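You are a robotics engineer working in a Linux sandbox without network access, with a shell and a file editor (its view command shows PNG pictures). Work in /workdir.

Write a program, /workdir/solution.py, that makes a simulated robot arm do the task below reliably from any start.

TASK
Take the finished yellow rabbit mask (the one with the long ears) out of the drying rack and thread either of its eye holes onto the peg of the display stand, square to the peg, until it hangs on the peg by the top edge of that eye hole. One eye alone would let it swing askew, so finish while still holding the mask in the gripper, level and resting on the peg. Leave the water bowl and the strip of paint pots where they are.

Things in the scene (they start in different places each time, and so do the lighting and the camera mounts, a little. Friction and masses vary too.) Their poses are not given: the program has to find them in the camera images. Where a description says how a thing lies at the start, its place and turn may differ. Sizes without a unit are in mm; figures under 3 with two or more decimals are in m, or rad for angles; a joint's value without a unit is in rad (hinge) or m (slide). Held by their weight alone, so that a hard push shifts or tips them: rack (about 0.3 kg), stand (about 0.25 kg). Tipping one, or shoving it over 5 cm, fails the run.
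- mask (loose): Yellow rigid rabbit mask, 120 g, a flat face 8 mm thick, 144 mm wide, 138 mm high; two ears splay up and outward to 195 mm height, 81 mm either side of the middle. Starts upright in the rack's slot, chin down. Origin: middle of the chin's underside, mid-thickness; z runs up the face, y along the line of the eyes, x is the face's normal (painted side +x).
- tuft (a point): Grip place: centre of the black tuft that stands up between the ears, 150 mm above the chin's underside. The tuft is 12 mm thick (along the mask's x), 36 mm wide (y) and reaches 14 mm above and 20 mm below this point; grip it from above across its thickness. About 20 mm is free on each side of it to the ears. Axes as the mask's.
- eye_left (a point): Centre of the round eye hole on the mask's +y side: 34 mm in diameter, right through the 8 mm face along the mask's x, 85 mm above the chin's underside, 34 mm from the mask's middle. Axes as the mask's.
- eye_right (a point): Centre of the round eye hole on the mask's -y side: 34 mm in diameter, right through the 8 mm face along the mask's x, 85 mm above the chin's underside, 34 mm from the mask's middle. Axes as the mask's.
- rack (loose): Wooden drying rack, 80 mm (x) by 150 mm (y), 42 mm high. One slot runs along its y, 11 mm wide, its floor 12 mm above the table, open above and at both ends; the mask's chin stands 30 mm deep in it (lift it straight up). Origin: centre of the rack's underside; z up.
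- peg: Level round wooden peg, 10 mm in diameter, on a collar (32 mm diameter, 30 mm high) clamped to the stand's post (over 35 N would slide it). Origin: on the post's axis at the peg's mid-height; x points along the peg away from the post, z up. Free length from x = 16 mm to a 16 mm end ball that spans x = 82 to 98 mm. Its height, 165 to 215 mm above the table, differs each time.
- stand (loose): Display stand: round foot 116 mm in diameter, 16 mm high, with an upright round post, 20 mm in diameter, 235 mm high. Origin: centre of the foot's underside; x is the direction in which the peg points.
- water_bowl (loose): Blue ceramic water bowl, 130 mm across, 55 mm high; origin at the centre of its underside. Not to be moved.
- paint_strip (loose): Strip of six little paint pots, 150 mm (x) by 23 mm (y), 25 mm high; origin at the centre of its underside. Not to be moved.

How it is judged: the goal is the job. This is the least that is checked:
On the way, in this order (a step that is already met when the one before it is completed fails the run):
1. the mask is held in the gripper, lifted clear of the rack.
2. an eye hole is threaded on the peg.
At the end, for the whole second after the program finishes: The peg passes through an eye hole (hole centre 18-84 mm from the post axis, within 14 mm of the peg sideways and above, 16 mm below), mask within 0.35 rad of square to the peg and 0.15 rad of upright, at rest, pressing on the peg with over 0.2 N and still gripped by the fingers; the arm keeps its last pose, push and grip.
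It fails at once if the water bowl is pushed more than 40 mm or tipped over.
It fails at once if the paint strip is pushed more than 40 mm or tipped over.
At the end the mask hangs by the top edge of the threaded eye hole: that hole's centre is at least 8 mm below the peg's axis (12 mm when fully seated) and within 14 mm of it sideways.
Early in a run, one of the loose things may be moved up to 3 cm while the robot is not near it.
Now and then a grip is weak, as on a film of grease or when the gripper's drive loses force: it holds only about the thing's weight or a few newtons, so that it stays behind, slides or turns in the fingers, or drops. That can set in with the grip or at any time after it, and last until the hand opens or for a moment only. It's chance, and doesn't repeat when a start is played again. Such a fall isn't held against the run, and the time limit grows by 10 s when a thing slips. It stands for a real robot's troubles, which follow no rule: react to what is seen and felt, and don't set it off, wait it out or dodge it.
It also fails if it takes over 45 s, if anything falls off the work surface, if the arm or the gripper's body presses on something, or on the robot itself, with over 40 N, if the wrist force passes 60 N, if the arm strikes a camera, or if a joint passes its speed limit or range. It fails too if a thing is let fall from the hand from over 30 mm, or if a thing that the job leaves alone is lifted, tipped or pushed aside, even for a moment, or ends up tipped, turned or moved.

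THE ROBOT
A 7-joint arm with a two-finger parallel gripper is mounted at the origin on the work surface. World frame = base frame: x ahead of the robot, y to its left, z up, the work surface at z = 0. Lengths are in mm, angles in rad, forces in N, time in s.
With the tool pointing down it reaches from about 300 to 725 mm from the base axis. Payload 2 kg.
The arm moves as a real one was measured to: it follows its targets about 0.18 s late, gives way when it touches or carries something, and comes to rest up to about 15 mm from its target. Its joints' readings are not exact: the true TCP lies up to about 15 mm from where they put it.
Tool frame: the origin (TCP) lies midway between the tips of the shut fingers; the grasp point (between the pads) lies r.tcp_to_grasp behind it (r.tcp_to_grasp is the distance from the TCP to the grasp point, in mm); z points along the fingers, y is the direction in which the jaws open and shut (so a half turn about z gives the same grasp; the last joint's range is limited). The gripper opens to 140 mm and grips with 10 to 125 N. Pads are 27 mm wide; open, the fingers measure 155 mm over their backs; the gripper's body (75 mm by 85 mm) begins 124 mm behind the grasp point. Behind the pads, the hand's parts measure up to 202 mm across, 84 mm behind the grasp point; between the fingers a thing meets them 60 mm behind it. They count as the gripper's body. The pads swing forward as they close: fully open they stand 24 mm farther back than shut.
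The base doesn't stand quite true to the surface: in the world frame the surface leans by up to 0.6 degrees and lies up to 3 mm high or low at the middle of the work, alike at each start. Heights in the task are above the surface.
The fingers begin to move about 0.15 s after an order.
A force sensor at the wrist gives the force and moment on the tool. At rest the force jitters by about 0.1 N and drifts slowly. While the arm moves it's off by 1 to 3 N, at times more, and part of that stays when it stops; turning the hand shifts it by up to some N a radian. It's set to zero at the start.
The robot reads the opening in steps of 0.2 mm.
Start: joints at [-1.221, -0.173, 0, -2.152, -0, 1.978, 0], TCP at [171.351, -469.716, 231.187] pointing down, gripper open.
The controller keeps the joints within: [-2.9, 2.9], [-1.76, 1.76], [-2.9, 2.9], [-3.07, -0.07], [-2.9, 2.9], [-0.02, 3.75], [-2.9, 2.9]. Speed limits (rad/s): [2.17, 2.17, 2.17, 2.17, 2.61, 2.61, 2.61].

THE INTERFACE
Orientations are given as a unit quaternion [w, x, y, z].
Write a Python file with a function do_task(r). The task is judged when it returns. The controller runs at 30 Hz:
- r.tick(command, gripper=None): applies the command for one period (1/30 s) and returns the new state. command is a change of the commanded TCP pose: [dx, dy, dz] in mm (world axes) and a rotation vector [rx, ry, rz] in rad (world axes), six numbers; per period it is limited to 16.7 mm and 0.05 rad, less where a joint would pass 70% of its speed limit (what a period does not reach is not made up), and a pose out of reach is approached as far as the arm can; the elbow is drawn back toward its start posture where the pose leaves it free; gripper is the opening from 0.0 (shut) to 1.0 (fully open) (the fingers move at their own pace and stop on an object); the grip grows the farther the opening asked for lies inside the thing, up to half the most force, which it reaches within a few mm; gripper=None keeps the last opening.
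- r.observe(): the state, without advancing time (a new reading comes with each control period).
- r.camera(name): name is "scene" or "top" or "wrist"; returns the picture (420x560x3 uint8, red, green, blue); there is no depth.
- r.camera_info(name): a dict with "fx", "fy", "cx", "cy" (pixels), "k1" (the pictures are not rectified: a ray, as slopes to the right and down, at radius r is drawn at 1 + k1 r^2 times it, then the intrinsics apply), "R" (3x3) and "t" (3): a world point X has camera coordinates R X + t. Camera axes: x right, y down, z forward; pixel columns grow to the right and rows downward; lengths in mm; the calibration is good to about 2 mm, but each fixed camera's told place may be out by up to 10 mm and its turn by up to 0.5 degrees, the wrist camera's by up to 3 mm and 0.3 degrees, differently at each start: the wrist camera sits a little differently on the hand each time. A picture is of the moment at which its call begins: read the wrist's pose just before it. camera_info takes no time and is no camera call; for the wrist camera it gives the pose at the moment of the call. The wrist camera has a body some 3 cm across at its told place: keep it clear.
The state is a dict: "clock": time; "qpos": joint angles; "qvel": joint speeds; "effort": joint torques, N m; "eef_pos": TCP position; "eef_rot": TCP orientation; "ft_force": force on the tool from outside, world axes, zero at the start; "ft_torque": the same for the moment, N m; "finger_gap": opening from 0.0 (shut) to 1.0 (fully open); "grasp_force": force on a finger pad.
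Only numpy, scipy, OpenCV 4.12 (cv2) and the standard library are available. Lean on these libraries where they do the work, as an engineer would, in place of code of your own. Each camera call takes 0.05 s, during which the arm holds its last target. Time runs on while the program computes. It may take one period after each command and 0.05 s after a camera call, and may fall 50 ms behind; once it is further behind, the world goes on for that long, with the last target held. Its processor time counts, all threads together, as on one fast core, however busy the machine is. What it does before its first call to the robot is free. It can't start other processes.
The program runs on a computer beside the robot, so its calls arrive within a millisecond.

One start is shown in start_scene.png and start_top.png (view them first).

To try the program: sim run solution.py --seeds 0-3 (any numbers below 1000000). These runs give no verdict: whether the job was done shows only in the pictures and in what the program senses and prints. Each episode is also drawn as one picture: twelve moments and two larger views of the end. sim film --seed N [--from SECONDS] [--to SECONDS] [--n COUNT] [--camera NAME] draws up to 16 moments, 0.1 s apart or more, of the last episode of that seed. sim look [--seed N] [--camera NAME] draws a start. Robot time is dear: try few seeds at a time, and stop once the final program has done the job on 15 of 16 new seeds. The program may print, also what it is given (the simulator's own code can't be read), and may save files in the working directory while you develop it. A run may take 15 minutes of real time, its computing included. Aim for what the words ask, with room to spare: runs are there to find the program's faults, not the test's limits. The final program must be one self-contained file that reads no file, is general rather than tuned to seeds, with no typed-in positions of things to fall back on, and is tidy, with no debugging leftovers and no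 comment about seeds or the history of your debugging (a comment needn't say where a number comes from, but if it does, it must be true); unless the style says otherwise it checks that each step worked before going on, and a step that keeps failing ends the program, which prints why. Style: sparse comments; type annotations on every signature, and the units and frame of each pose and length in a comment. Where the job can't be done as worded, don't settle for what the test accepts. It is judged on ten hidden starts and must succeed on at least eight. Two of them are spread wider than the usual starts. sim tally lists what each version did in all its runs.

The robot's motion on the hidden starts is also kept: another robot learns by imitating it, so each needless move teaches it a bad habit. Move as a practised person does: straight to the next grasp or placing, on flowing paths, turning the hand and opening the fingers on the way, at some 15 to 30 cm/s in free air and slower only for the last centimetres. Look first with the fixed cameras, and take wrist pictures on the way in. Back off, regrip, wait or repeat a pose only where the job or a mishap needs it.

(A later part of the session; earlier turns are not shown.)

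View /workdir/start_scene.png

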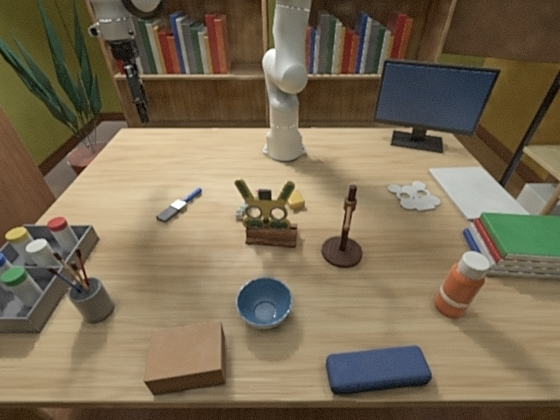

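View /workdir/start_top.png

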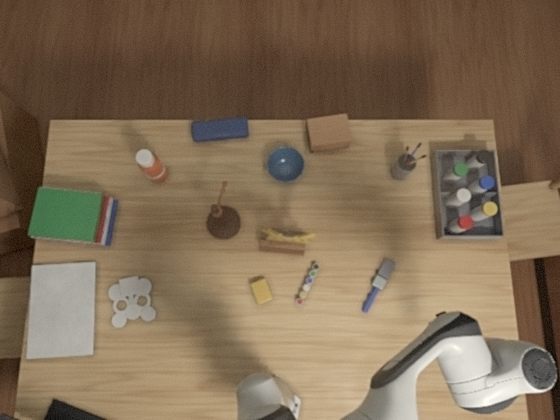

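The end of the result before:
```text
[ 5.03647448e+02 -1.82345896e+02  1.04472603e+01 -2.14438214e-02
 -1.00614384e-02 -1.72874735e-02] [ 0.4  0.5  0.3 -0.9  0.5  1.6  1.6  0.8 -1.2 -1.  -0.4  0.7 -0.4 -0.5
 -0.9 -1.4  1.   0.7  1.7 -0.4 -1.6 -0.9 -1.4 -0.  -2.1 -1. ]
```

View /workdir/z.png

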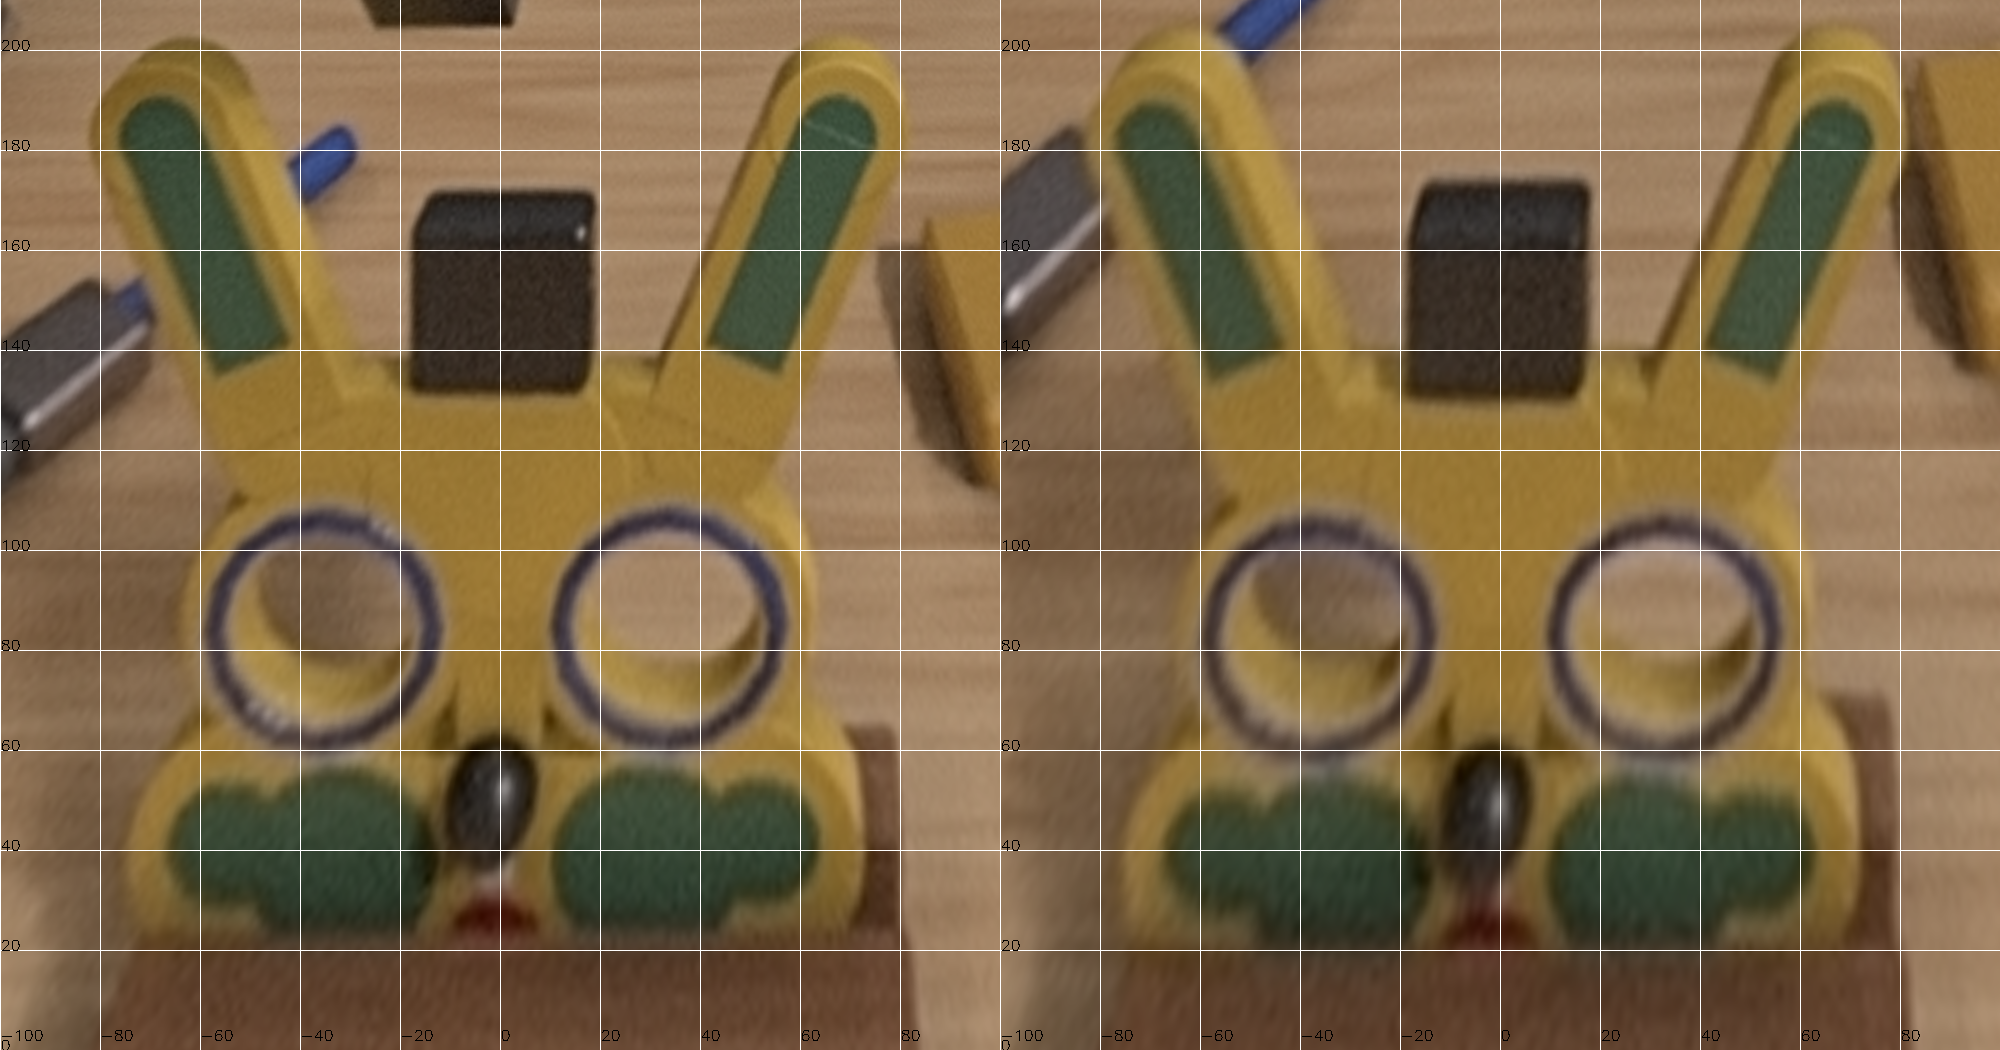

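```bash
cd /workdir; cat > p1.py <<'E'
"""Take the rabbit mask out of its rack and hang it on the peg by one eye, still holding it.

Lengths are in mm, angles in rad, forces in N, times in s.
A pose is [x, y, z, roll, pitch, yaw] or the 4x4 matrix made from it.
Frames: "table" is the world frame laid true to the work surface; "arm" is the world frame as
the joint readings put it; "hand" sits at the TCP with the axes of a mask held upright.
"""
from collections import deque
from collections.abc import Callable, Iterator
from dataclasses import dataclass
from itertools import product
from typing import Any

import cv2
import numpy as np
from scipy.spatial.transform import Rotation

cv2.setNumThreads(1)
Array = np.ndarray

EYE_Y, EYE_Z = 34.0, 85.0  # mm, mask frame
TUFT_Z = 150.0  # mm, mask frame
TUFT_THICKNESS = 12.0  # mm
SLOT_FLOOR, RACK_TOP, POST_TOP = 12.0, 42.0, 235.0  # mm above the table
PEG_HEIGHTS = (165.0, 215.0)  # mm above the table
PEG_TIP = 98.0  # mm along the peg frame's x
SEAT_DROP = 12.0  # mm from the peg's axis down to the centre of a seated eye
FULL_GAP = 140.0  # mm


class Failure(Exception):
    """A step that cannot be completed."""


def matrix(pose: Array) -> Array:
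    """Poses (..., 6) in mm and rad as matrices (..., 4, 4), in the same frame."""
    pose = np.asarray(pose, float)
    out = np.zeros(pose.shape[:-1] + (4, 4))
    out[..., :3, :3] = Rotation.from_euler("xyz", pose[..., 3:]).as_matrix()
    out[..., :3, 3] = pose[..., :3]
    out[..., 3, 3] = 1.0
    return out


def vector(frame: Array) -> Array:
    """The inverse of matrix()."""
    angles = Rotation.from_matrix(frame[..., :3, :3]).as_euler("xyz")
    return np.concatenate([frame[..., :3, 3], angles], axis=-1)


def shift(x: float = 0.0, y: float = 0.0, z: float = 0.0) -> Array:
    """A translation in mm, along the axes of the frame that it is applied to."""
    return matrix([x, y, z, 0, 0, 0])


def apply(frame: Array, points: Array) -> Array:
    """Points (n, 3) in mm, from the frames (..., 4, 4) into their parent frame."""
    return points @ np.swapaxes(frame[..., :3, :3], -1, -2) + frame[..., None, :3, 3]


# ---------------------------------------------------------------- shapes

PALETTE = {  # typical red, green, blue
    "table": (190, 155, 115), "yellow": (185, 160, 55), "green": (70, 100, 65),
    "blue": (90, 90, 125), "black": (45, 42, 40), "rack": (115, 75, 52),
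    "foot": (85, 58, 48), "peg": (140, 95, 65), "hand": (50, 45, 40),
}


@dataclass
class Part:
    """A convex piece of a thing. Parts are listed from the bottom up, as cameras see them."""
    frame: str
    colour: str
    corners: Array  # mm, in `frame`
    tracked: bool = True  # an untracked part only hides others or is their background
    painted: bool = False  # seen from the mask's +x side only


def box(xs: tuple, ys: tuple, zs: tuple) -> Array:
    """Corners from the extents in mm, in the part's frame."""
    return np.array(list(product(xs, ys, zs)), float)


def drum(axis: int, ends: tuple, centre: tuple, radius: float, count: int = 24) -> Array:
    """A cylinder along one axis of the part's frame; `centre` is on the other two; all mm."""
    turn = np.linspace(0, 2 * np.pi, count, endpoint=False)
    ring = np.array(centre) + radius * np.c_[np.cos(turn), np.sin(turn)]
    return np.vstack([np.insert(ring, axis, end, axis=1) for end in ends])


def ball(centre: tuple, radius: float) -> Array:
    """A sphere in mm, in the part's frame."""
    tilts = np.linspace(-1.45, 1.45, 11)
    return np.vstack([drum(2, (centre[2] + radius * np.sin(t),), centre[:2], radius * np.cos(t), 20)
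                      for t in tilts])


def mask_parts() -> list[Part]:
    """The mask, in mm in its own frame."""
    face, paint = (-4, 4), (4.4,)
    parts = [Part("mask", "yellow", box(face, (-40, 40), (0, 60)), tracked=False),
             Part("mask", "yellow", box(face, (-54, 54), (24, 60)), tracked=False),
             Part("mask", "yellow", box(face, (-42, 42), (60, 130)), tracked=False)]
    for s in (1, -1):
        ear = np.vstack([drum(0, face, (s * 68, 182), 13), drum(0, face, (s * 40, 118), 13)])
        parts += [Part("mask", "yellow", corners) for corners in (
            drum(0, face, (s * 54, 42), 18), drum(0, face, (s * EYE_Y, EYE_Z), 27.5), ear)]
    for s in (1, -1):
        inner_ear = np.vstack([drum(0, paint, (s * 68, 182), 8),
                               [[*paint, s * 41.5, 141.2], [*paint, s * 56.1, 134.8]]])
        parts += [Part("mask", colour, corners, painted=True) for colour, corners in (
            ("green", inner_ear),
            ("green", drum(0, paint, (s * 54, 42), 11)),
            ("green", drum(0, paint, (s * 31, 39), 18)),
            ("blue", drum(0, paint, (s * EYE_Y, EYE_Z), 23.5)),
            ("yellow", drum(0, paint, (s * EYE_Y, EYE_Z), 19.3)))]
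    return parts + [Part("mask", "black", box((-6, 6), (-18, 18), (130, 164)))]


def finger_parts(gap: float) -> list[Part]:
    """Generous outlines of the fingers at an opening of `gap` mm, in mm in the hand frame."""
    half, back = gap / 2, 24 * (gap / FULL_GAP) ** 2
    parts = []
    for s in (1, -1):
        pad = box((s * (half - 1), s * (half + 10)), (-16, 16), (back - 2, back + 70))
        links = np.vstack([box((s * (half - 2), s * (half + 32)), (-19, 19), (back + 45,)),
                           box((0, s * 85), (-24, 24), (140,))])
        parts += [Part("hand", "hand", corners, tracked=False) for corners in (pad, links)]
    return parts


MASK_PARTS = mask_parts()
RACK_BASE = Part("mask", "rack", box((-40, 40), (-75, 75), (-SLOT_FLOOR, 0)), tracked=False)
RACK_WALLS = Part("mask", "rack", box((-22, 22), (-75, 75), (0, RACK_TOP - SLOT_FLOOR)), tracked=False)
FOOT_AND_POST = [Part("stand", "foot", drum(2, (0, 16), (0, 0), 58, 48)),
                 Part("stand", "foot", drum(2, (16, POST_TOP), (0, 0), 10))]
STAND_PARTS = FOOT_AND_POST + [
    Part("peg", "peg", drum(2, (-15, 15), (0, 0), 16)),
    Part("peg", "peg", drum(0, (15, 85), (0, 0), 5)),
    Part("peg", "peg", ball((90, 0, 0), 8)),
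    Part("stand", "foot", drum(2, (POST_TOP - 5, POST_TOP), (0, 0), 10))]


# ---------------------------------------------------------------- pictures

def features(rgb: Array) -> Array:
    """Brightness, redness and yellowness of an image, scaled to count about alike."""
    mix = np.float32([[1 / 3, 1 / 3, 1 / 3], [1, -1, 0], [0.5, 0.5, -1]])
    light, red, yellow = cv2.split(cv2.transform(rgb.astype(np.float32), mix))
    return cv2.merge([light / 150, 1.5 * red / (light + 25), yellow / (light + 25)])


COLOURS = dict(zip(PALETTE, features(np.array([list(PALETTE.values())]))[0]))


def sample(image: Array, pixels: Array) -> Array:
    """Image values at pixels (a, b, 2)."""
    return cv2.remap(image, pixels.astype(np.float32), None, cv2.INTER_LINEAR,
                     borderMode=cv2.BORDER_REPLICATE)


class View:
    """One picture with the camera's told pose and the hand's read pose at that moment."""

    def __init__(self, name: str, info: dict, rgb: Array, hand: Array, gap: float) -> None:
        self.name, self.info = name, info
        self.hand, self.gap = hand, gap  # 4x4 in the arm frame; mm
        self.told = np.eye(4)  # world to camera, mm
        self.told[:3, :3], self.told[:3, 3] = info["R"], info["t"]
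        self.image = cv2.GaussianBlur(features(rgb), (0, 0), 0.7)
        self.size = np.array(rgb.shape[1::-1])

    def project(self, points: Array) -> Array:
        """Pixels of points (..., 3) in mm in the camera frame."""
        depth = np.maximum(points[..., 2], 30.0)
        x, y = points[..., 0] / depth, points[..., 1] / depth
        bend = 1 + self.info["k1"] * np.minimum(x * x + y * y, 3.0)
        return np.stack([x * bend * self.info["fx"] + self.info["cx"],
                         y * bend * self.info["fy"] + self.info["cy"]], axis=-1)


@dataclass
class Edges:
    """Samples along the visible outlines of some parts."""
    points: Array  # mm, in their part's frame
    frames: Array  # that frame's name
    normals: Array  # outward, in the picture
    contrast: Array  # unit direction of the colour change from outside to inside

    def only(self, keep: Array) -> "Edges":
        return Edges(self.points[keep], self.frames[keep], self.normals[keep], self.contrast[keep])

    def in_camera(self, to_camera: dict[str, Array]) -> Array:
        """The points (..., n, 3) in mm in the camera frame."""
        out = np.empty(to_camera["mask"].shape[:-2] + self.points.shape)
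        for frame in set(self.frames):
            out[..., self.frames == frame, :] = apply(to_camera[frame], self.points[self.frames == frame])
        return out


def outline(view: View, parts: list[Part], to_camera: dict[str, Array], frames: tuple) -> Edges:
    """Visible edges of the parts in `frames`; `to_camera` takes each frame to the camera's, mm."""
    eye = np.linalg.inv(to_camera["mask"])[:3, 3]
    parts = [p for p in parts if not p.painted or eye[0] > 0.25 * np.linalg.norm(eye)]
    zoom, spacing = 2, 4.0 if view.name == "wrist" else 2.5
    labels = np.zeros(zoom * view.size[::-1], np.uint8)
    found = []
    for label, part in enumerate(parts, 1):
        pixels = view.project(apply(to_camera[part.frame], part.corners))
        hull = cv2.convexHull(pixels.astype(np.float32), returnPoints=False).ravel()
        cv2.fillConvexPoly(labels, np.round(pixels[hull] * zoom * 16).astype(np.int32), label, shift=4)
        if not part.tracked or part.frame not in frames:
            continue
        loop = np.r_[hull, hull[0]]
        sides = np.diff(pixels[loop], axis=0)
        lengths = np.linalg.norm(sides, axis=1) + 1e-9
        ends = np.cumsum(lengths)
        along = np.arange(spacing / 2, ends[-1], spacing)
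        side = np.searchsorted(ends, along)
        left = ((ends[side] - along) / lengths[side])[:, None]
        points = part.corners[loop[side]] * left + part.corners[loop[side + 1]] * (1 - left)
        normals = sides[side, ::-1] * [1, -1] / lengths[side, None]
        found.append(np.c_[points, normals, np.full(len(side), label)])
    rows = np.vstack(found + [np.empty((0, 6))])
    own = rows[:, 5].astype(int)
    names = np.array(["table"] + [p.colour for p in parts])
    edges = Edges(rows[:, :3], np.array([""] + [p.frame for p in parts])[own], rows[:, 3:5], rows[:, :3])
    pixels = view.project(edges.in_camera(to_camera))

    def label_at(offset: float) -> Array:
        spot = np.round(zoom * np.clip(pixels + offset * edges.normals, 0, view.size - 1)).astype(int)
        return labels[spot[:, 1], spot[:, 0]]

    inside, outside = label_at(-0.8), label_at(1.0)
    colours = np.array([COLOURS[name] for name in names])
    change = colours[own] - colours[outside]
    edges.contrast = change / (np.linalg.norm(change, axis=1, keepdims=True) + 1e-9)
    return edges.only((names[inside] == names[own]) & (outside < own) & (names[outside] != names[own])
                      & np.all((pixels > 4) & (pixels < view.size - 5), axis=1))


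# ---------------------------------------------------------------- estimate

# Six numbers each, mm and rad: the mask (table frame, or hand frame while held), the peg
# (table frame), and the errors of the hand's read pose and of each camera's told pose.
MASK, PEG, HAND = slice(0, 6), slice(6, 12), slice(12, 18)
CAMERAS = {"scene": slice(18, 24), "top": slice(24, 30), "wrist": slice(30, 36)}
NUDGES = np.tile([0.1, 0.1, 0.1, 1e-4, 1e-4, 1e-4], 6)
FRAMES = {"mask": ("mask",), "stand": ("stand", "peg")}
EDGE_STEP = 0.06  # least colour change over two pixels that counts as a full edge
EDGE_SPREAD = 1.5  # px, wide because neighbouring samples err together
GOOD_FIT = 0.5  # share of an outline that must lie on edges of the picture


def grid(**reach_and_step: tuple) -> Array:
    """Pose changes (n, 6), mm and rad, on a grid over the named pose entries."""
    axes = [reach_and_step.get(name, (0, 1)) for name in ("x", "y", "z", "roll", "pitch", "yaw")]
    ticks = [step * np.arange(-round(reach / step), round(reach / step) + 1) for reach, step in axes]
    return np.stack(np.meshgrid(*ticks), axis=-1).reshape(-1, 6).astype(float)


class Estimate:
    """An iterated Kalman filter that lays the things' outlines on the edges in the pictures."""

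    def __init__(self) -> None:
        self.x = np.zeros(36)
        self.cov = np.diag(np.square([
            30, 30, 1, 0.01, 0.03, 0.2, 30, 30, 15, 0, 0, 0.2, *[8] * 3, *[0.012] * 3,
            *[6] * 3, *[0.007] * 3, *[6] * 3, *[0.007] * 3, *[2] * 3, *[0.003] * 3]))
        self.held = False
        self.stand_parts = STAND_PARTS
        self.last_hand: Array | None = None  # 4x4, arm frame

    def loosen(self, entries: slice, spread: list[float]) -> None:
        """Add uncertainty, in mm and rad, to one pose of the state."""
        self.cov[entries, entries] += np.diag(np.square(spread))

    @staticmethod
    def arm_to_table(x: Array, hand: Array) -> Array:
        """The correction (..., 4, 4) of the readings about `hand` (4x4, mm, arm frame)."""
        return shift(*hand[:3, 3]) @ matrix(x[..., HAND]) @ shift(*-hand[:3, 3])

    def to_camera(self, x: Array, view: View) -> dict[str, Array]:
        """Each part frame in the camera frame, (..., 4, 4) in mm, for the states x."""
        correction = self.arm_to_table(x, view.hand)
        camera = matrix(x[..., CAMERAS[view.name]]) @ view.told
        if view.name == "wrist":
            camera = camera @ np.linalg.inv(correction)
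        hand = camera @ correction @ view.hand
        return {"hand": hand, "mask": (hand if self.held else camera) @ matrix(x[..., MASK]),
                "peg": camera @ matrix(x[..., PEG]),
                "stand": camera @ matrix(x[..., PEG] * [1, 1, 0, 1, 1, 1])}

    def edges(self, x: Array, view: View, frames: tuple) -> Edges:
        mask = MASK_PARTS if self.held else [RACK_BASE, *MASK_PARTS, RACK_WALLS]
        to_camera = self.to_camera(x, view)
        if not self.held and view.name != "scene":
            mask = [RACK_BASE, RACK_WALLS, *MASK_PARTS[3:]]
        return outline(view, self.stand_parts + mask + finger_parts(view.gap), to_camera, frames)

    def scores(self, x: Array, view: View, frames: tuple, changes: Array, blur: float) -> Array:
        """How well the outline fits for each change (mm, rad) of the pose that places `frames`."""
        edges = self.edges(x, view, frames)
        if len(edges.points) < 10:
            return np.zeros(len(changes))
        edges = edges.only(np.linspace(0, len(edges.points) - 1, 70).astype(int))
        entries = MASK if "mask" in frames else PEG
        poses = x[entries] + changes
        own = {"mask": matrix(poses), "peg": matrix(poses), "stand": matrix(poses * [1, 1, 0, 1, 1, 1])}
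        parent = self.to_camera(x, view)["mask" if "mask" in frames else "peg"] @ np.linalg.inv(matrix(x[entries]))
        pixels = view.project(edges.in_camera({name: parent @ pose for name, pose in own.items()}))
        image = cv2.GaussianBlur(view.image, (0, 0), blur)
        across = (1 + blur) * edges.normals
        step = np.einsum("hnc,nc->hn", sample(image, pixels - across) - sample(image, pixels + across),
                         edges.contrast)
        return np.tanh(step / (3 * EDGE_STEP)).mean(axis=1)

    def refine(self, x: Array, cov: Array, view: View, frames: tuple) -> tuple[Array, Array, float]:
        """Update from the first guess x; returns the state, its covariance and the fit (0 to 1)."""
        fit, updated = 0.0, cov
        for reach in (6, 4, 3, 3):
            if reach != 3 or fit == 0.0 or True:
                edges = self.edges(x, view, frames)
            if len(edges.points) < 15:
                return x, cov, 0.0
            states = np.vstack([x, x + np.diag(NUDGES)])
            pixels = view.project(edges.in_camera(self.to_camera(states, view)))
            slope = np.einsum("knc,nc->nk", pixels[1:] - pixels[0], edges.normals) / NUDGES
            offsets = np.arange(-reach - 1, reach + 1.01, 0.5)
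            line = sample(view.image, pixels[0][:, None] + offsets[:, None] * edges.normals[:, None])
            line = np.einsum("nkc,nc->nk", line, edges.contrast)
            step, offsets = line[:, :-4] - line[:, 4:], offsets[2:-2]
            peak = (step[:, 1:-1] >= step[:, :-2]) & (step[:, 1:-1] > step[:, 2:])
            best = 1 + np.argmax(peak * step[:, 1:-1] * np.exp(-(offsets[1:-1] / reach) ** 2), axis=1)
            rows = np.arange(len(best))
            before, at, after = step[rows, best - 1], step[rows, best], step[rows, best + 1]
            miss = offsets[best] + np.clip(0.25 * (after - before) / np.maximum(2 * at - before - after, 1e-6), -1, 1)
            strength = np.clip(at / EDGE_STEP, 0, 1) ** 2 * peak[rows, best - 1]
            move = np.zeros_like(x)
            for width in (reach, reach / 2, reach / 4):
                left = miss - slope @ move
                weight = strength / (1 + (left / width) ** 2) ** 2 / EDGE_SPREAD ** 2
                information = slope.T @ (weight[:, None] * slope)
                updated = np.linalg.solve(np.eye(len(x)) + cov @ information, cov)
                move = self.x - x + updated @ (slope.T @ (weight * miss) + information @ (x - self.x))
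            x = x + move
            fit = float(np.mean(strength * (np.abs(miss - slope @ move) < 1.3)))
        return x, (updated + updated.T) / 2, fit

    def follow_hand(self, hand: Array) -> None:
        """Let the readings' error drift with the travel up to `hand` (4x4, mm, arm frame)."""
        if self.last_hand is not None:
            moved = vector(np.linalg.inv(self.last_hand) @ hand)
            travel = np.linalg.norm(moved[:3]) + 100 * np.linalg.norm(moved[3:])
            self.loosen(HAND, np.sqrt(travel + 1) * np.repeat([0.25, 0.0003], 3))
        self.last_hand = hand

    def track(self, view: View, thing: str, reach: float) -> float:
        """Find the thing within `reach` mm of where it is expected; a good fit is taken in."""
        self.follow_hand(view.hand)
        frames, entries = FRAMES[thing], MASK if thing == "mask" else PEG
        x, cov = self.x.copy(), self.cov.copy()
        in_hand = thing == "mask" and self.held
        if reach > 0:
            pitch = reach / 10
            if in_hand:
                changes = grid(y=(reach / 2, pitch), z=(reach / 2, pitch), roll=(reach / 100, pitch / 80))
            else:
                changes = grid(x=(reach, pitch), y=(reach, pitch))
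            depth = self.to_camera(x, view)["mask" if thing == "mask" else "peg"][2, 3]
            blur = max(0.8, 0.5 * pitch * view.info["fx"] / max(depth, 250))
            change = changes[np.argmax(self.scores(x, view, frames, changes, blur))]
            x[entries] += change
            if np.linalg.norm(change[:3]) > 8 or abs(change[3]) > 0.04:
                spread = [0, 10, 10, 0.1, 0, 0] if in_hand else [20, 20, 0, 0, 0, 0.1]
                cov[entries, entries] += np.diag(np.square(spread))
        x, cov, fit = self.refine(x, cov, view, frames)
        if fit >= GOOD_FIT:
            self.x, self.cov = x, cov
        return fit


def brown_spots(top: View, shape: Callable[[Array, Array], Array], yaws: Array) -> list[Array]:
    """Likeliest places [x, y, yaw] (mm, rad, world) of a dark wooden footprint in the top view.

    `shape` gives the distance in mm outside the footprint, for x and y in mm in its own frame.
    """
    cell, height = 6.0, 16.0  # mm
    xs, ys = np.meshgrid(np.arange(150, 900, cell), np.arange(-650, 650, cell), indexing="ij")
    plane = np.stack([xs, ys, np.full_like(xs, height)], axis=-1)
    light, red, _ = cv2.split(sample(top.image, top.project(apply(top.told, plane))))
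    brown = np.clip(1 - light / np.median(light), -0.1, 0.45) * np.clip(red / np.median(red), 0, 1)
    u, v = np.mgrid[-17:18, -17:18] * cell
    responses = []
    for yaw in yaws:
        away = shape(u * np.cos(yaw) + v * np.sin(yaw), v * np.cos(yaw) - u * np.sin(yaw))
        inner, outer = (away < 0) & (away > -25), (away > 0) & (away < 20)
        responses.append(cv2.filter2D(brown, -1, inner / inner.sum() - outer / outer.sum()))
    best = np.max(responses, axis=0) * (np.abs(np.hypot(xs, ys) - 525) < 275)
    peaks = np.argwhere(best == cv2.dilate(best, np.ones((15, 15))))
    peaks = sorted(map(tuple, peaks), key=lambda at: -best[at])[:3]
    return [np.array([xs[at], ys[at], yaws[np.argmax([m[at] for m in responses])]]) for at in peaks]


def find_mask(est: Estimate, scene: View, top: View) -> float:
    """Search the table for the mask in its rack; returns the fit in the better view."""
    spots = brown_spots(top, lambda x, y: np.maximum(np.abs(x) - 40, np.abs(y) - 75),
                        np.arange(-1.5, 1.51, 0.1))
    changes = grid(x=(35, 5), y=(35, 5), yaw=(0.15, 0.15))
    tries = []
    for x, y, yaw in spots:
        est.x[MASK] = [x, y, SLOT_FLOOR, 0, 0, yaw]
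        scores = est.scores(est.x, scene, FRAMES["mask"], changes, 1.0)
        tries.append((scores.max(), est.x[MASK] + changes[np.argmax(scores)]))
    est.x[MASK] = max(tries, key=lambda t: t[0])[1]
    return max(est.track(scene, "mask", 0), est.track(top, "mask", 30))


def find_stand(est: Estimate, scene: View, top: View) -> float:
    """Search the table for the stand, then the post for the peg; returns the poorer fit."""
    est.stand_parts = FOOT_AND_POST
    changes = grid(x=(35, 5), y=(35, 5))
    tries = []
    for x, y, _ in brown_spots(top, lambda x, y: np.hypot(x, y) - 58, np.zeros(1)):
        est.x[PEG] = [x, y, np.mean(PEG_HEIGHTS), 0, 0, 0]
        scores = [est.scores(est.x, view, ("stand",), changes, 1.0) for view in (scene, top)]
        tries.append((scores[0].max() + scores[1].max(), est.x[PEG] + changes[np.argmax(scores[0])]))
    est.x[PEG] = max(tries, key=lambda t: t[0])[1]
    est.track(scene, "stand", 0)
    est.track(top, "stand", 35)
    est.stand_parts = STAND_PARTS
    changes = grid(z=(30, 3), yaw=(0.15, 0.03))
    tries = []
    for yaw in np.arange(-1.5, 1.51, 0.3):
        est.x[PEG][5] = yaw
        scores = sum(est.scores(est.x, view, ("peg",), changes, 0.6) for view in (scene, top))
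        tries.append((scores.max(), est.x[PEG] + changes[np.argmax(scores)]))
    est.x[PEG] = max(tries, key=lambda t: t[0])[1]
    return min(est.track(view, "stand", 0) for view in (top, scene))
E
cat > dev.py <<'E'
import pickle,cv2,numpy as np,glob,time
from scipy.spatial.transform import Rotation as Ro
np.set_printoptions(precision=2,suppress=True,linewidth=170)
def handof(s,side=1):
    T=np.eye(4);T[:3,:3]=Ro.from_quat(s['eef_rot'],scalar_first=True).as_matrix()@np.array([[0,-side,0],[-side,0,0],[0,0,-1]]);T[:3,3]=s['eef_pos'];return T
def overlay(est,v,rgb,frames=('mask','stand','peg'),Z=4,half=60,centre=None,x=None):
    x=est.x if x is None else x
    e=est.edges(x,v,frames);px=v.project(e.in_camera(est.to_camera(x,v)))
    c=(px.min(0)+px.max(0))/2 if len(px) else np.array([280,210])
    if centre is not None:c=np.array(centre)
    o=np.clip(c-half,0,v.size-2*half).astype(int)
    im=cv2.resize(rgb[o[1]:o[1]+2*half,o[0]:o[0]+2*half,::-1],None,fx=Z,fy=Z,interpolation=cv2.INTER_CUBIC)
    for p in (px-o+.5)*Z-.5: cv2.circle(im,(int(round(p[0])),int(round(p[1]))),1,(255,255,0),-1)
    return im
def tile(im,n,f='z.png'):
    im=im+[im[0]*0]*(-len(im)%n);cv2.imwrite(f,np.vstack([np.hstack(im[i:i+n]) for i in range(0,len(im),n)]))
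E
cat > t1.py <<'E'
from dev import *
import p1 as S
ims=[]
for f in sorted(glob.glob('d/s*.pkl')):
    d=pickle.load(open(f,'rb'));t=time.process_time()
    sc,tp=[S.View(n,*d[n],handof(d['s']),140) for n in('scene','top')]
    e=S.Estimate();a=S.find_mask(e,sc,tp);t1=time.process_time();b=S.find_stand(e,sc,tp)
    print(f,'%.2f %.2f'%(a,b),e.x[:6],e.x[[6,7,8,11]],'%.2f %.2f'%(t1-t,time.process_time()-t1),np.hypot(*S.apply(S.matrix(e.x[6:12]),np.array([[125,0,0]]))[0,:2]).round())
    ims+=[overlay(e,v,d[v.name][1],fr,Z=2.5,half=50) for fr in(('mask',),('stand','peg')) for v in(sc,tp)]
tile(ims[:48],8);tile(ims[48:],8,'z2.png')
E
OMP_NUM_THREADS=1 python3 t1.py
```

View /workdir/z.png

```text
d/s00.pkl 0.63 0.89 [508.22 294.29  11.95  -0.     0.     0.11] [ 484.71 -143.13  168.78    0.18] 0.15 0.24 619.0
d/s01.pkl 0.68 0.88 [ 464.8  -202.4    12.      0.      0.01   -0.01] [528.29 356.29 206.79  -0.07] 0.14 0.24 740.0
d/s02.pkl 0.71 0.90 [491.44 282.28  11.87  -0.    -0.    -0.24] [ 590.66 -149.31  200.76   -0.35] 0.14 0.24 734.0
d/s03.pkl 0.63 0.77 [ 499.28 -166.36   11.99   -0.     -0.     -0.04] [525.31 218.7  189.11  -0.23] 0.14 0.23 674.0
d/s04.pkl 0.58 0.83 [ 506.7  -253.42   11.98   -0.      0.01   -0.47] [579.71 237.27 212.93  -0.36] 0.14 0.24 723.0
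d/s05.pkl 0.71 0.92 [595.37 222.34  11.95  -0.     0.01  -0.62] [ 534.69 -159.83  207.63   -0.25] 0.15 0.24 683.0
d/s06.pkl 0.76 0.90 [443.38 262.77  11.7    0.     0.01   0.  ] [ 499.05 -102.15  218.64   -0.1 ] 0.15 0.24 634.0
d/s07.pkl 0.77 0.75 [ 376.74 -223.02   12.      0.     -0.     -0.11] [506.63 348.82 188.53   0.27] 0.14 0.24 734.0
d/s08.pkl 0.60 0.82 [481.16 308.8   12.01   0.    -0.01   0.63] [ 425.02 -115.37  175.45   -0.08] 0.14 0.21 564.0
d/s09.pkl 0.62 0.90 [422.44 -43.16  11.92  -0.    -0.     0.13] [471.94 159.81 210.92   0.33] 0.11 0.18 623.0
d/s10.pkl 0.58 0.95 [636.51 262.03  11.94   0.     0.01  -0.37] [ 399.83 -259.44  206.04    0.28] 0.16 0.26 567.0
d/s11.pkl 0.62 0.83 [449.59 -63.76  12.02  -0.    -0.01  -1.4 ] [432.88 -64.03 179.07  -0.29] 0.15 0.23 562.0
d/s12.pkl 0.63 0.79 [ 389.76 -264.23   12.     -0.     -0.01   -0.12] [577.51 248.02 193.39  -0.4 ] 0.16 0.27 720.0
d/s13.pkl 0.70 0.86 [ 478.22 -284.43   12.04    0.      0.     -0.4 ] [393.18 334.06 180.27  -0.31] 0.16 0.27 591.0
d/s14.pkl 0.53 0.93 [606.3  122.38  12.03  -0.     0.     1.43] [589.38 127.2  201.35   0.21] 0.15 0.25 728.0
d/s15.pkl 0.75 0.83 [455.96 153.32  12.03  -0.     0.    -0.64] [ 484.19 -269.52  211.59   -0.11] 0.16 0.27 671.0
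d/s16.pkl 0.74 0.92 [479.33 189.86  11.86  -0.     0.    -0.05] [ 483.82 -210.4   215.99    0.11] 0.16 0.27 639.0
d/s17.pkl 0.63 0.93 [ 591.41 -185.32   12.1    -0.      0.02    0.42] [533.78 175.26 199.76   0.3 ] 0.16 0.27 687.0
d/s18.pkl 0.76 0.89 [ 465.56 -147.1    12.04    0.      0.01   -0.62] [539.98 289.62 211.84   0.06] 0.11 0.20 728.0
d/s19.pkl 0.63 0.82 [451.78 -63.51  11.92   0.     0.01   0.15] [464.46 179.96 199.41   0.05] 0.11 0.18 618.0
d/s20.pkl 0.65 0.83 [457.25 131.95  11.99   0.     0.    -0.33] [ 448.1  -266.51  162.96   -0.37] 0.13 0.19 645.0
d/s21.pkl 0.70 0.81 [ 544.08 -332.1    12.04   -0.      0.      0.17] [408.99 213.31 162.61   0.43] 0.11 0.18 586.0
d/s22.pkl 0.23 0.91 [612.   509.    12.     0.     0.     1.35] [484.59 216.13 182.01   0.28] 0.15 0.25 655.0
d/s23.pkl 0.69 0.91 [ 510.81 -116.19   12.01   -0.      0.      1.7 ] [ 489.38 -121.42  186.14   -0.23] 0.15 0.23 629.0
```

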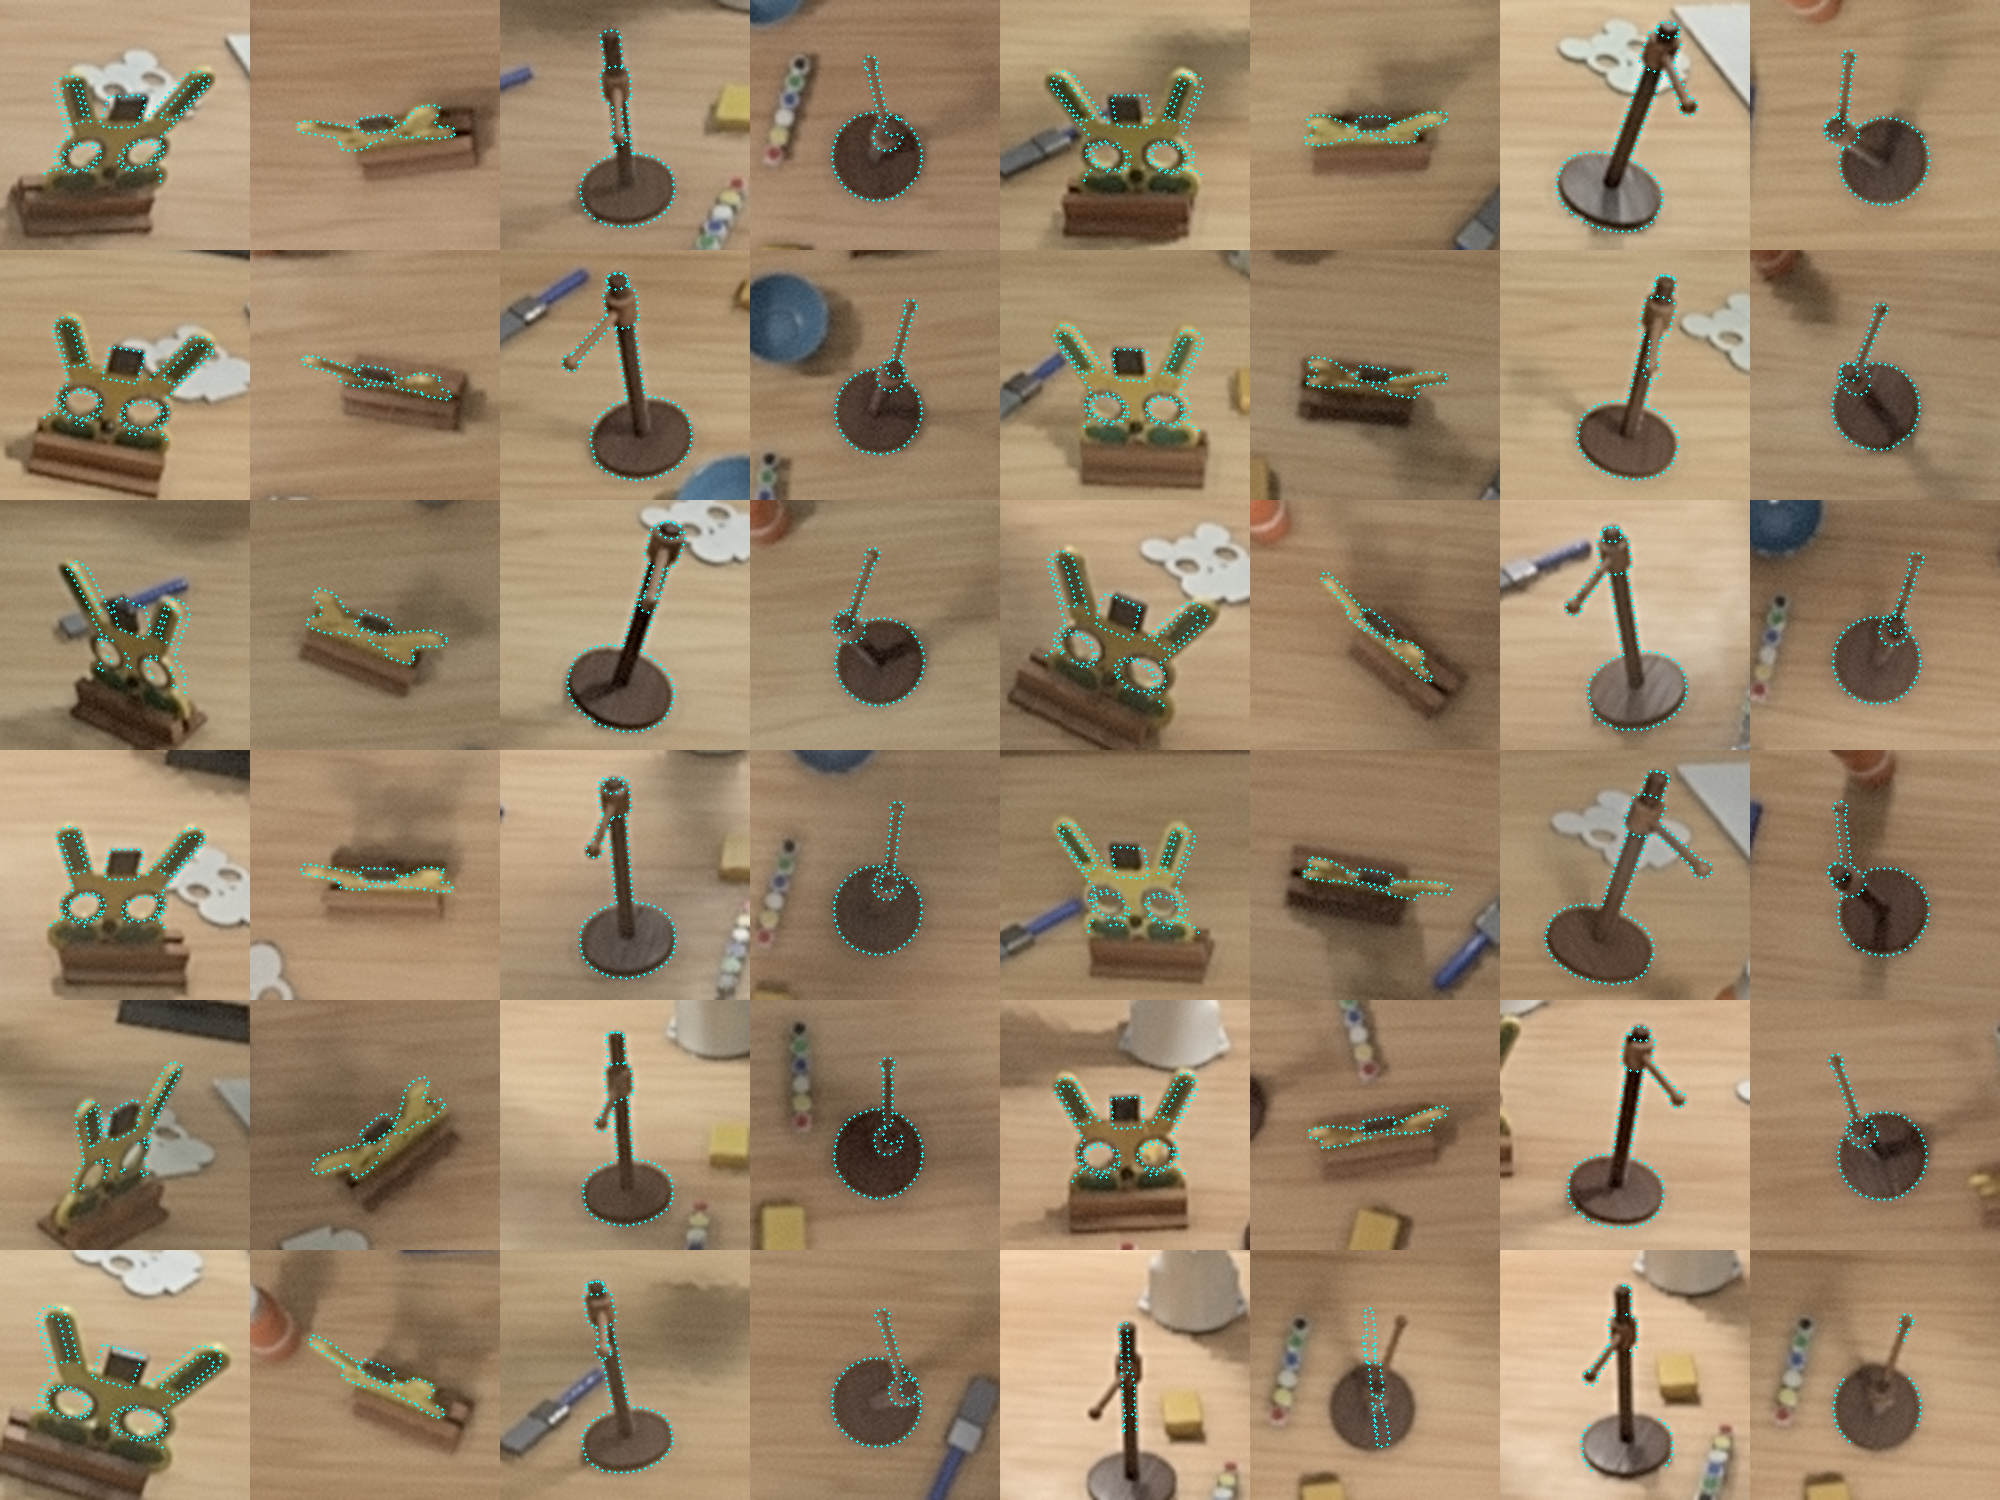

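```bash
cd /workdir; cat > t2.py <<'E'
from dev import *
import p1 as S
S.GOOD_FIT=0.2
print(S.COLOURS)
ims=[]
for k in (4,10,7,13):
    d=pickle.load(open('d/s%02d.pkl'%k,'rb'))
    sc,tp=[S.View(n,*d[n],handof(d['s']),140) for n in('scene','top')]
    e=S.Estimate();a=S.find_mask(e,sc,tp);print(e.track(sc,'mask',10),e.x[:6])
    ims+=[overlay(e,sc,d['scene'][1],('mask',),Z=5,half=45)]
    for c,(lo,hi) in enumerate([(0,1.4),(-.3,.6),(0,.9)]):
        g=np.clip((sc.image[...,c]-lo)/(hi-lo)*255,0,255).astype('u1');ims+=[overlay(e,sc,np.dstack([g]*3),('mask',),Z=5,half=45)]
tile(ims,4)
E
python3 t2.py
```

View /workdir/z.png

```text
{'table': array([1.02, 0.29, 0.32], dtype=float32), 'yellow': array([0.89, 0.24, 0.74], dtype=float32), 'green': array([ 0.52, -0.44,  0.19], dtype=float32), 'blue': array([ 0.68,  0.  , -0.28], dtype=float32), 'black': array([0.28, 0.07, 0.05], dtype=float32), 'rack': array([0.54, 0.57, 0.41], dtype=float32), 'foot': array([0.42, 0.46, 0.27], dtype=float32), 'peg': array([0.67, 0.54, 0.42], dtype=float32), 'hand': array([0.3 , 0.11, 0.11], dtype=float32)}
0.5242453217506409 [ 511.69 -263.56   11.92   -0.      0.     -0.48]
0.5879911184310913 [637.75 267.54  11.83   0.     0.01  -0.37]
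0.47151699662208557 [ 370.66 -228.97   11.92    0.      0.     -0.19]
0.6721861958503723 [ 492.55 -282.91   11.9     0.     -0.02   -0.42]
```

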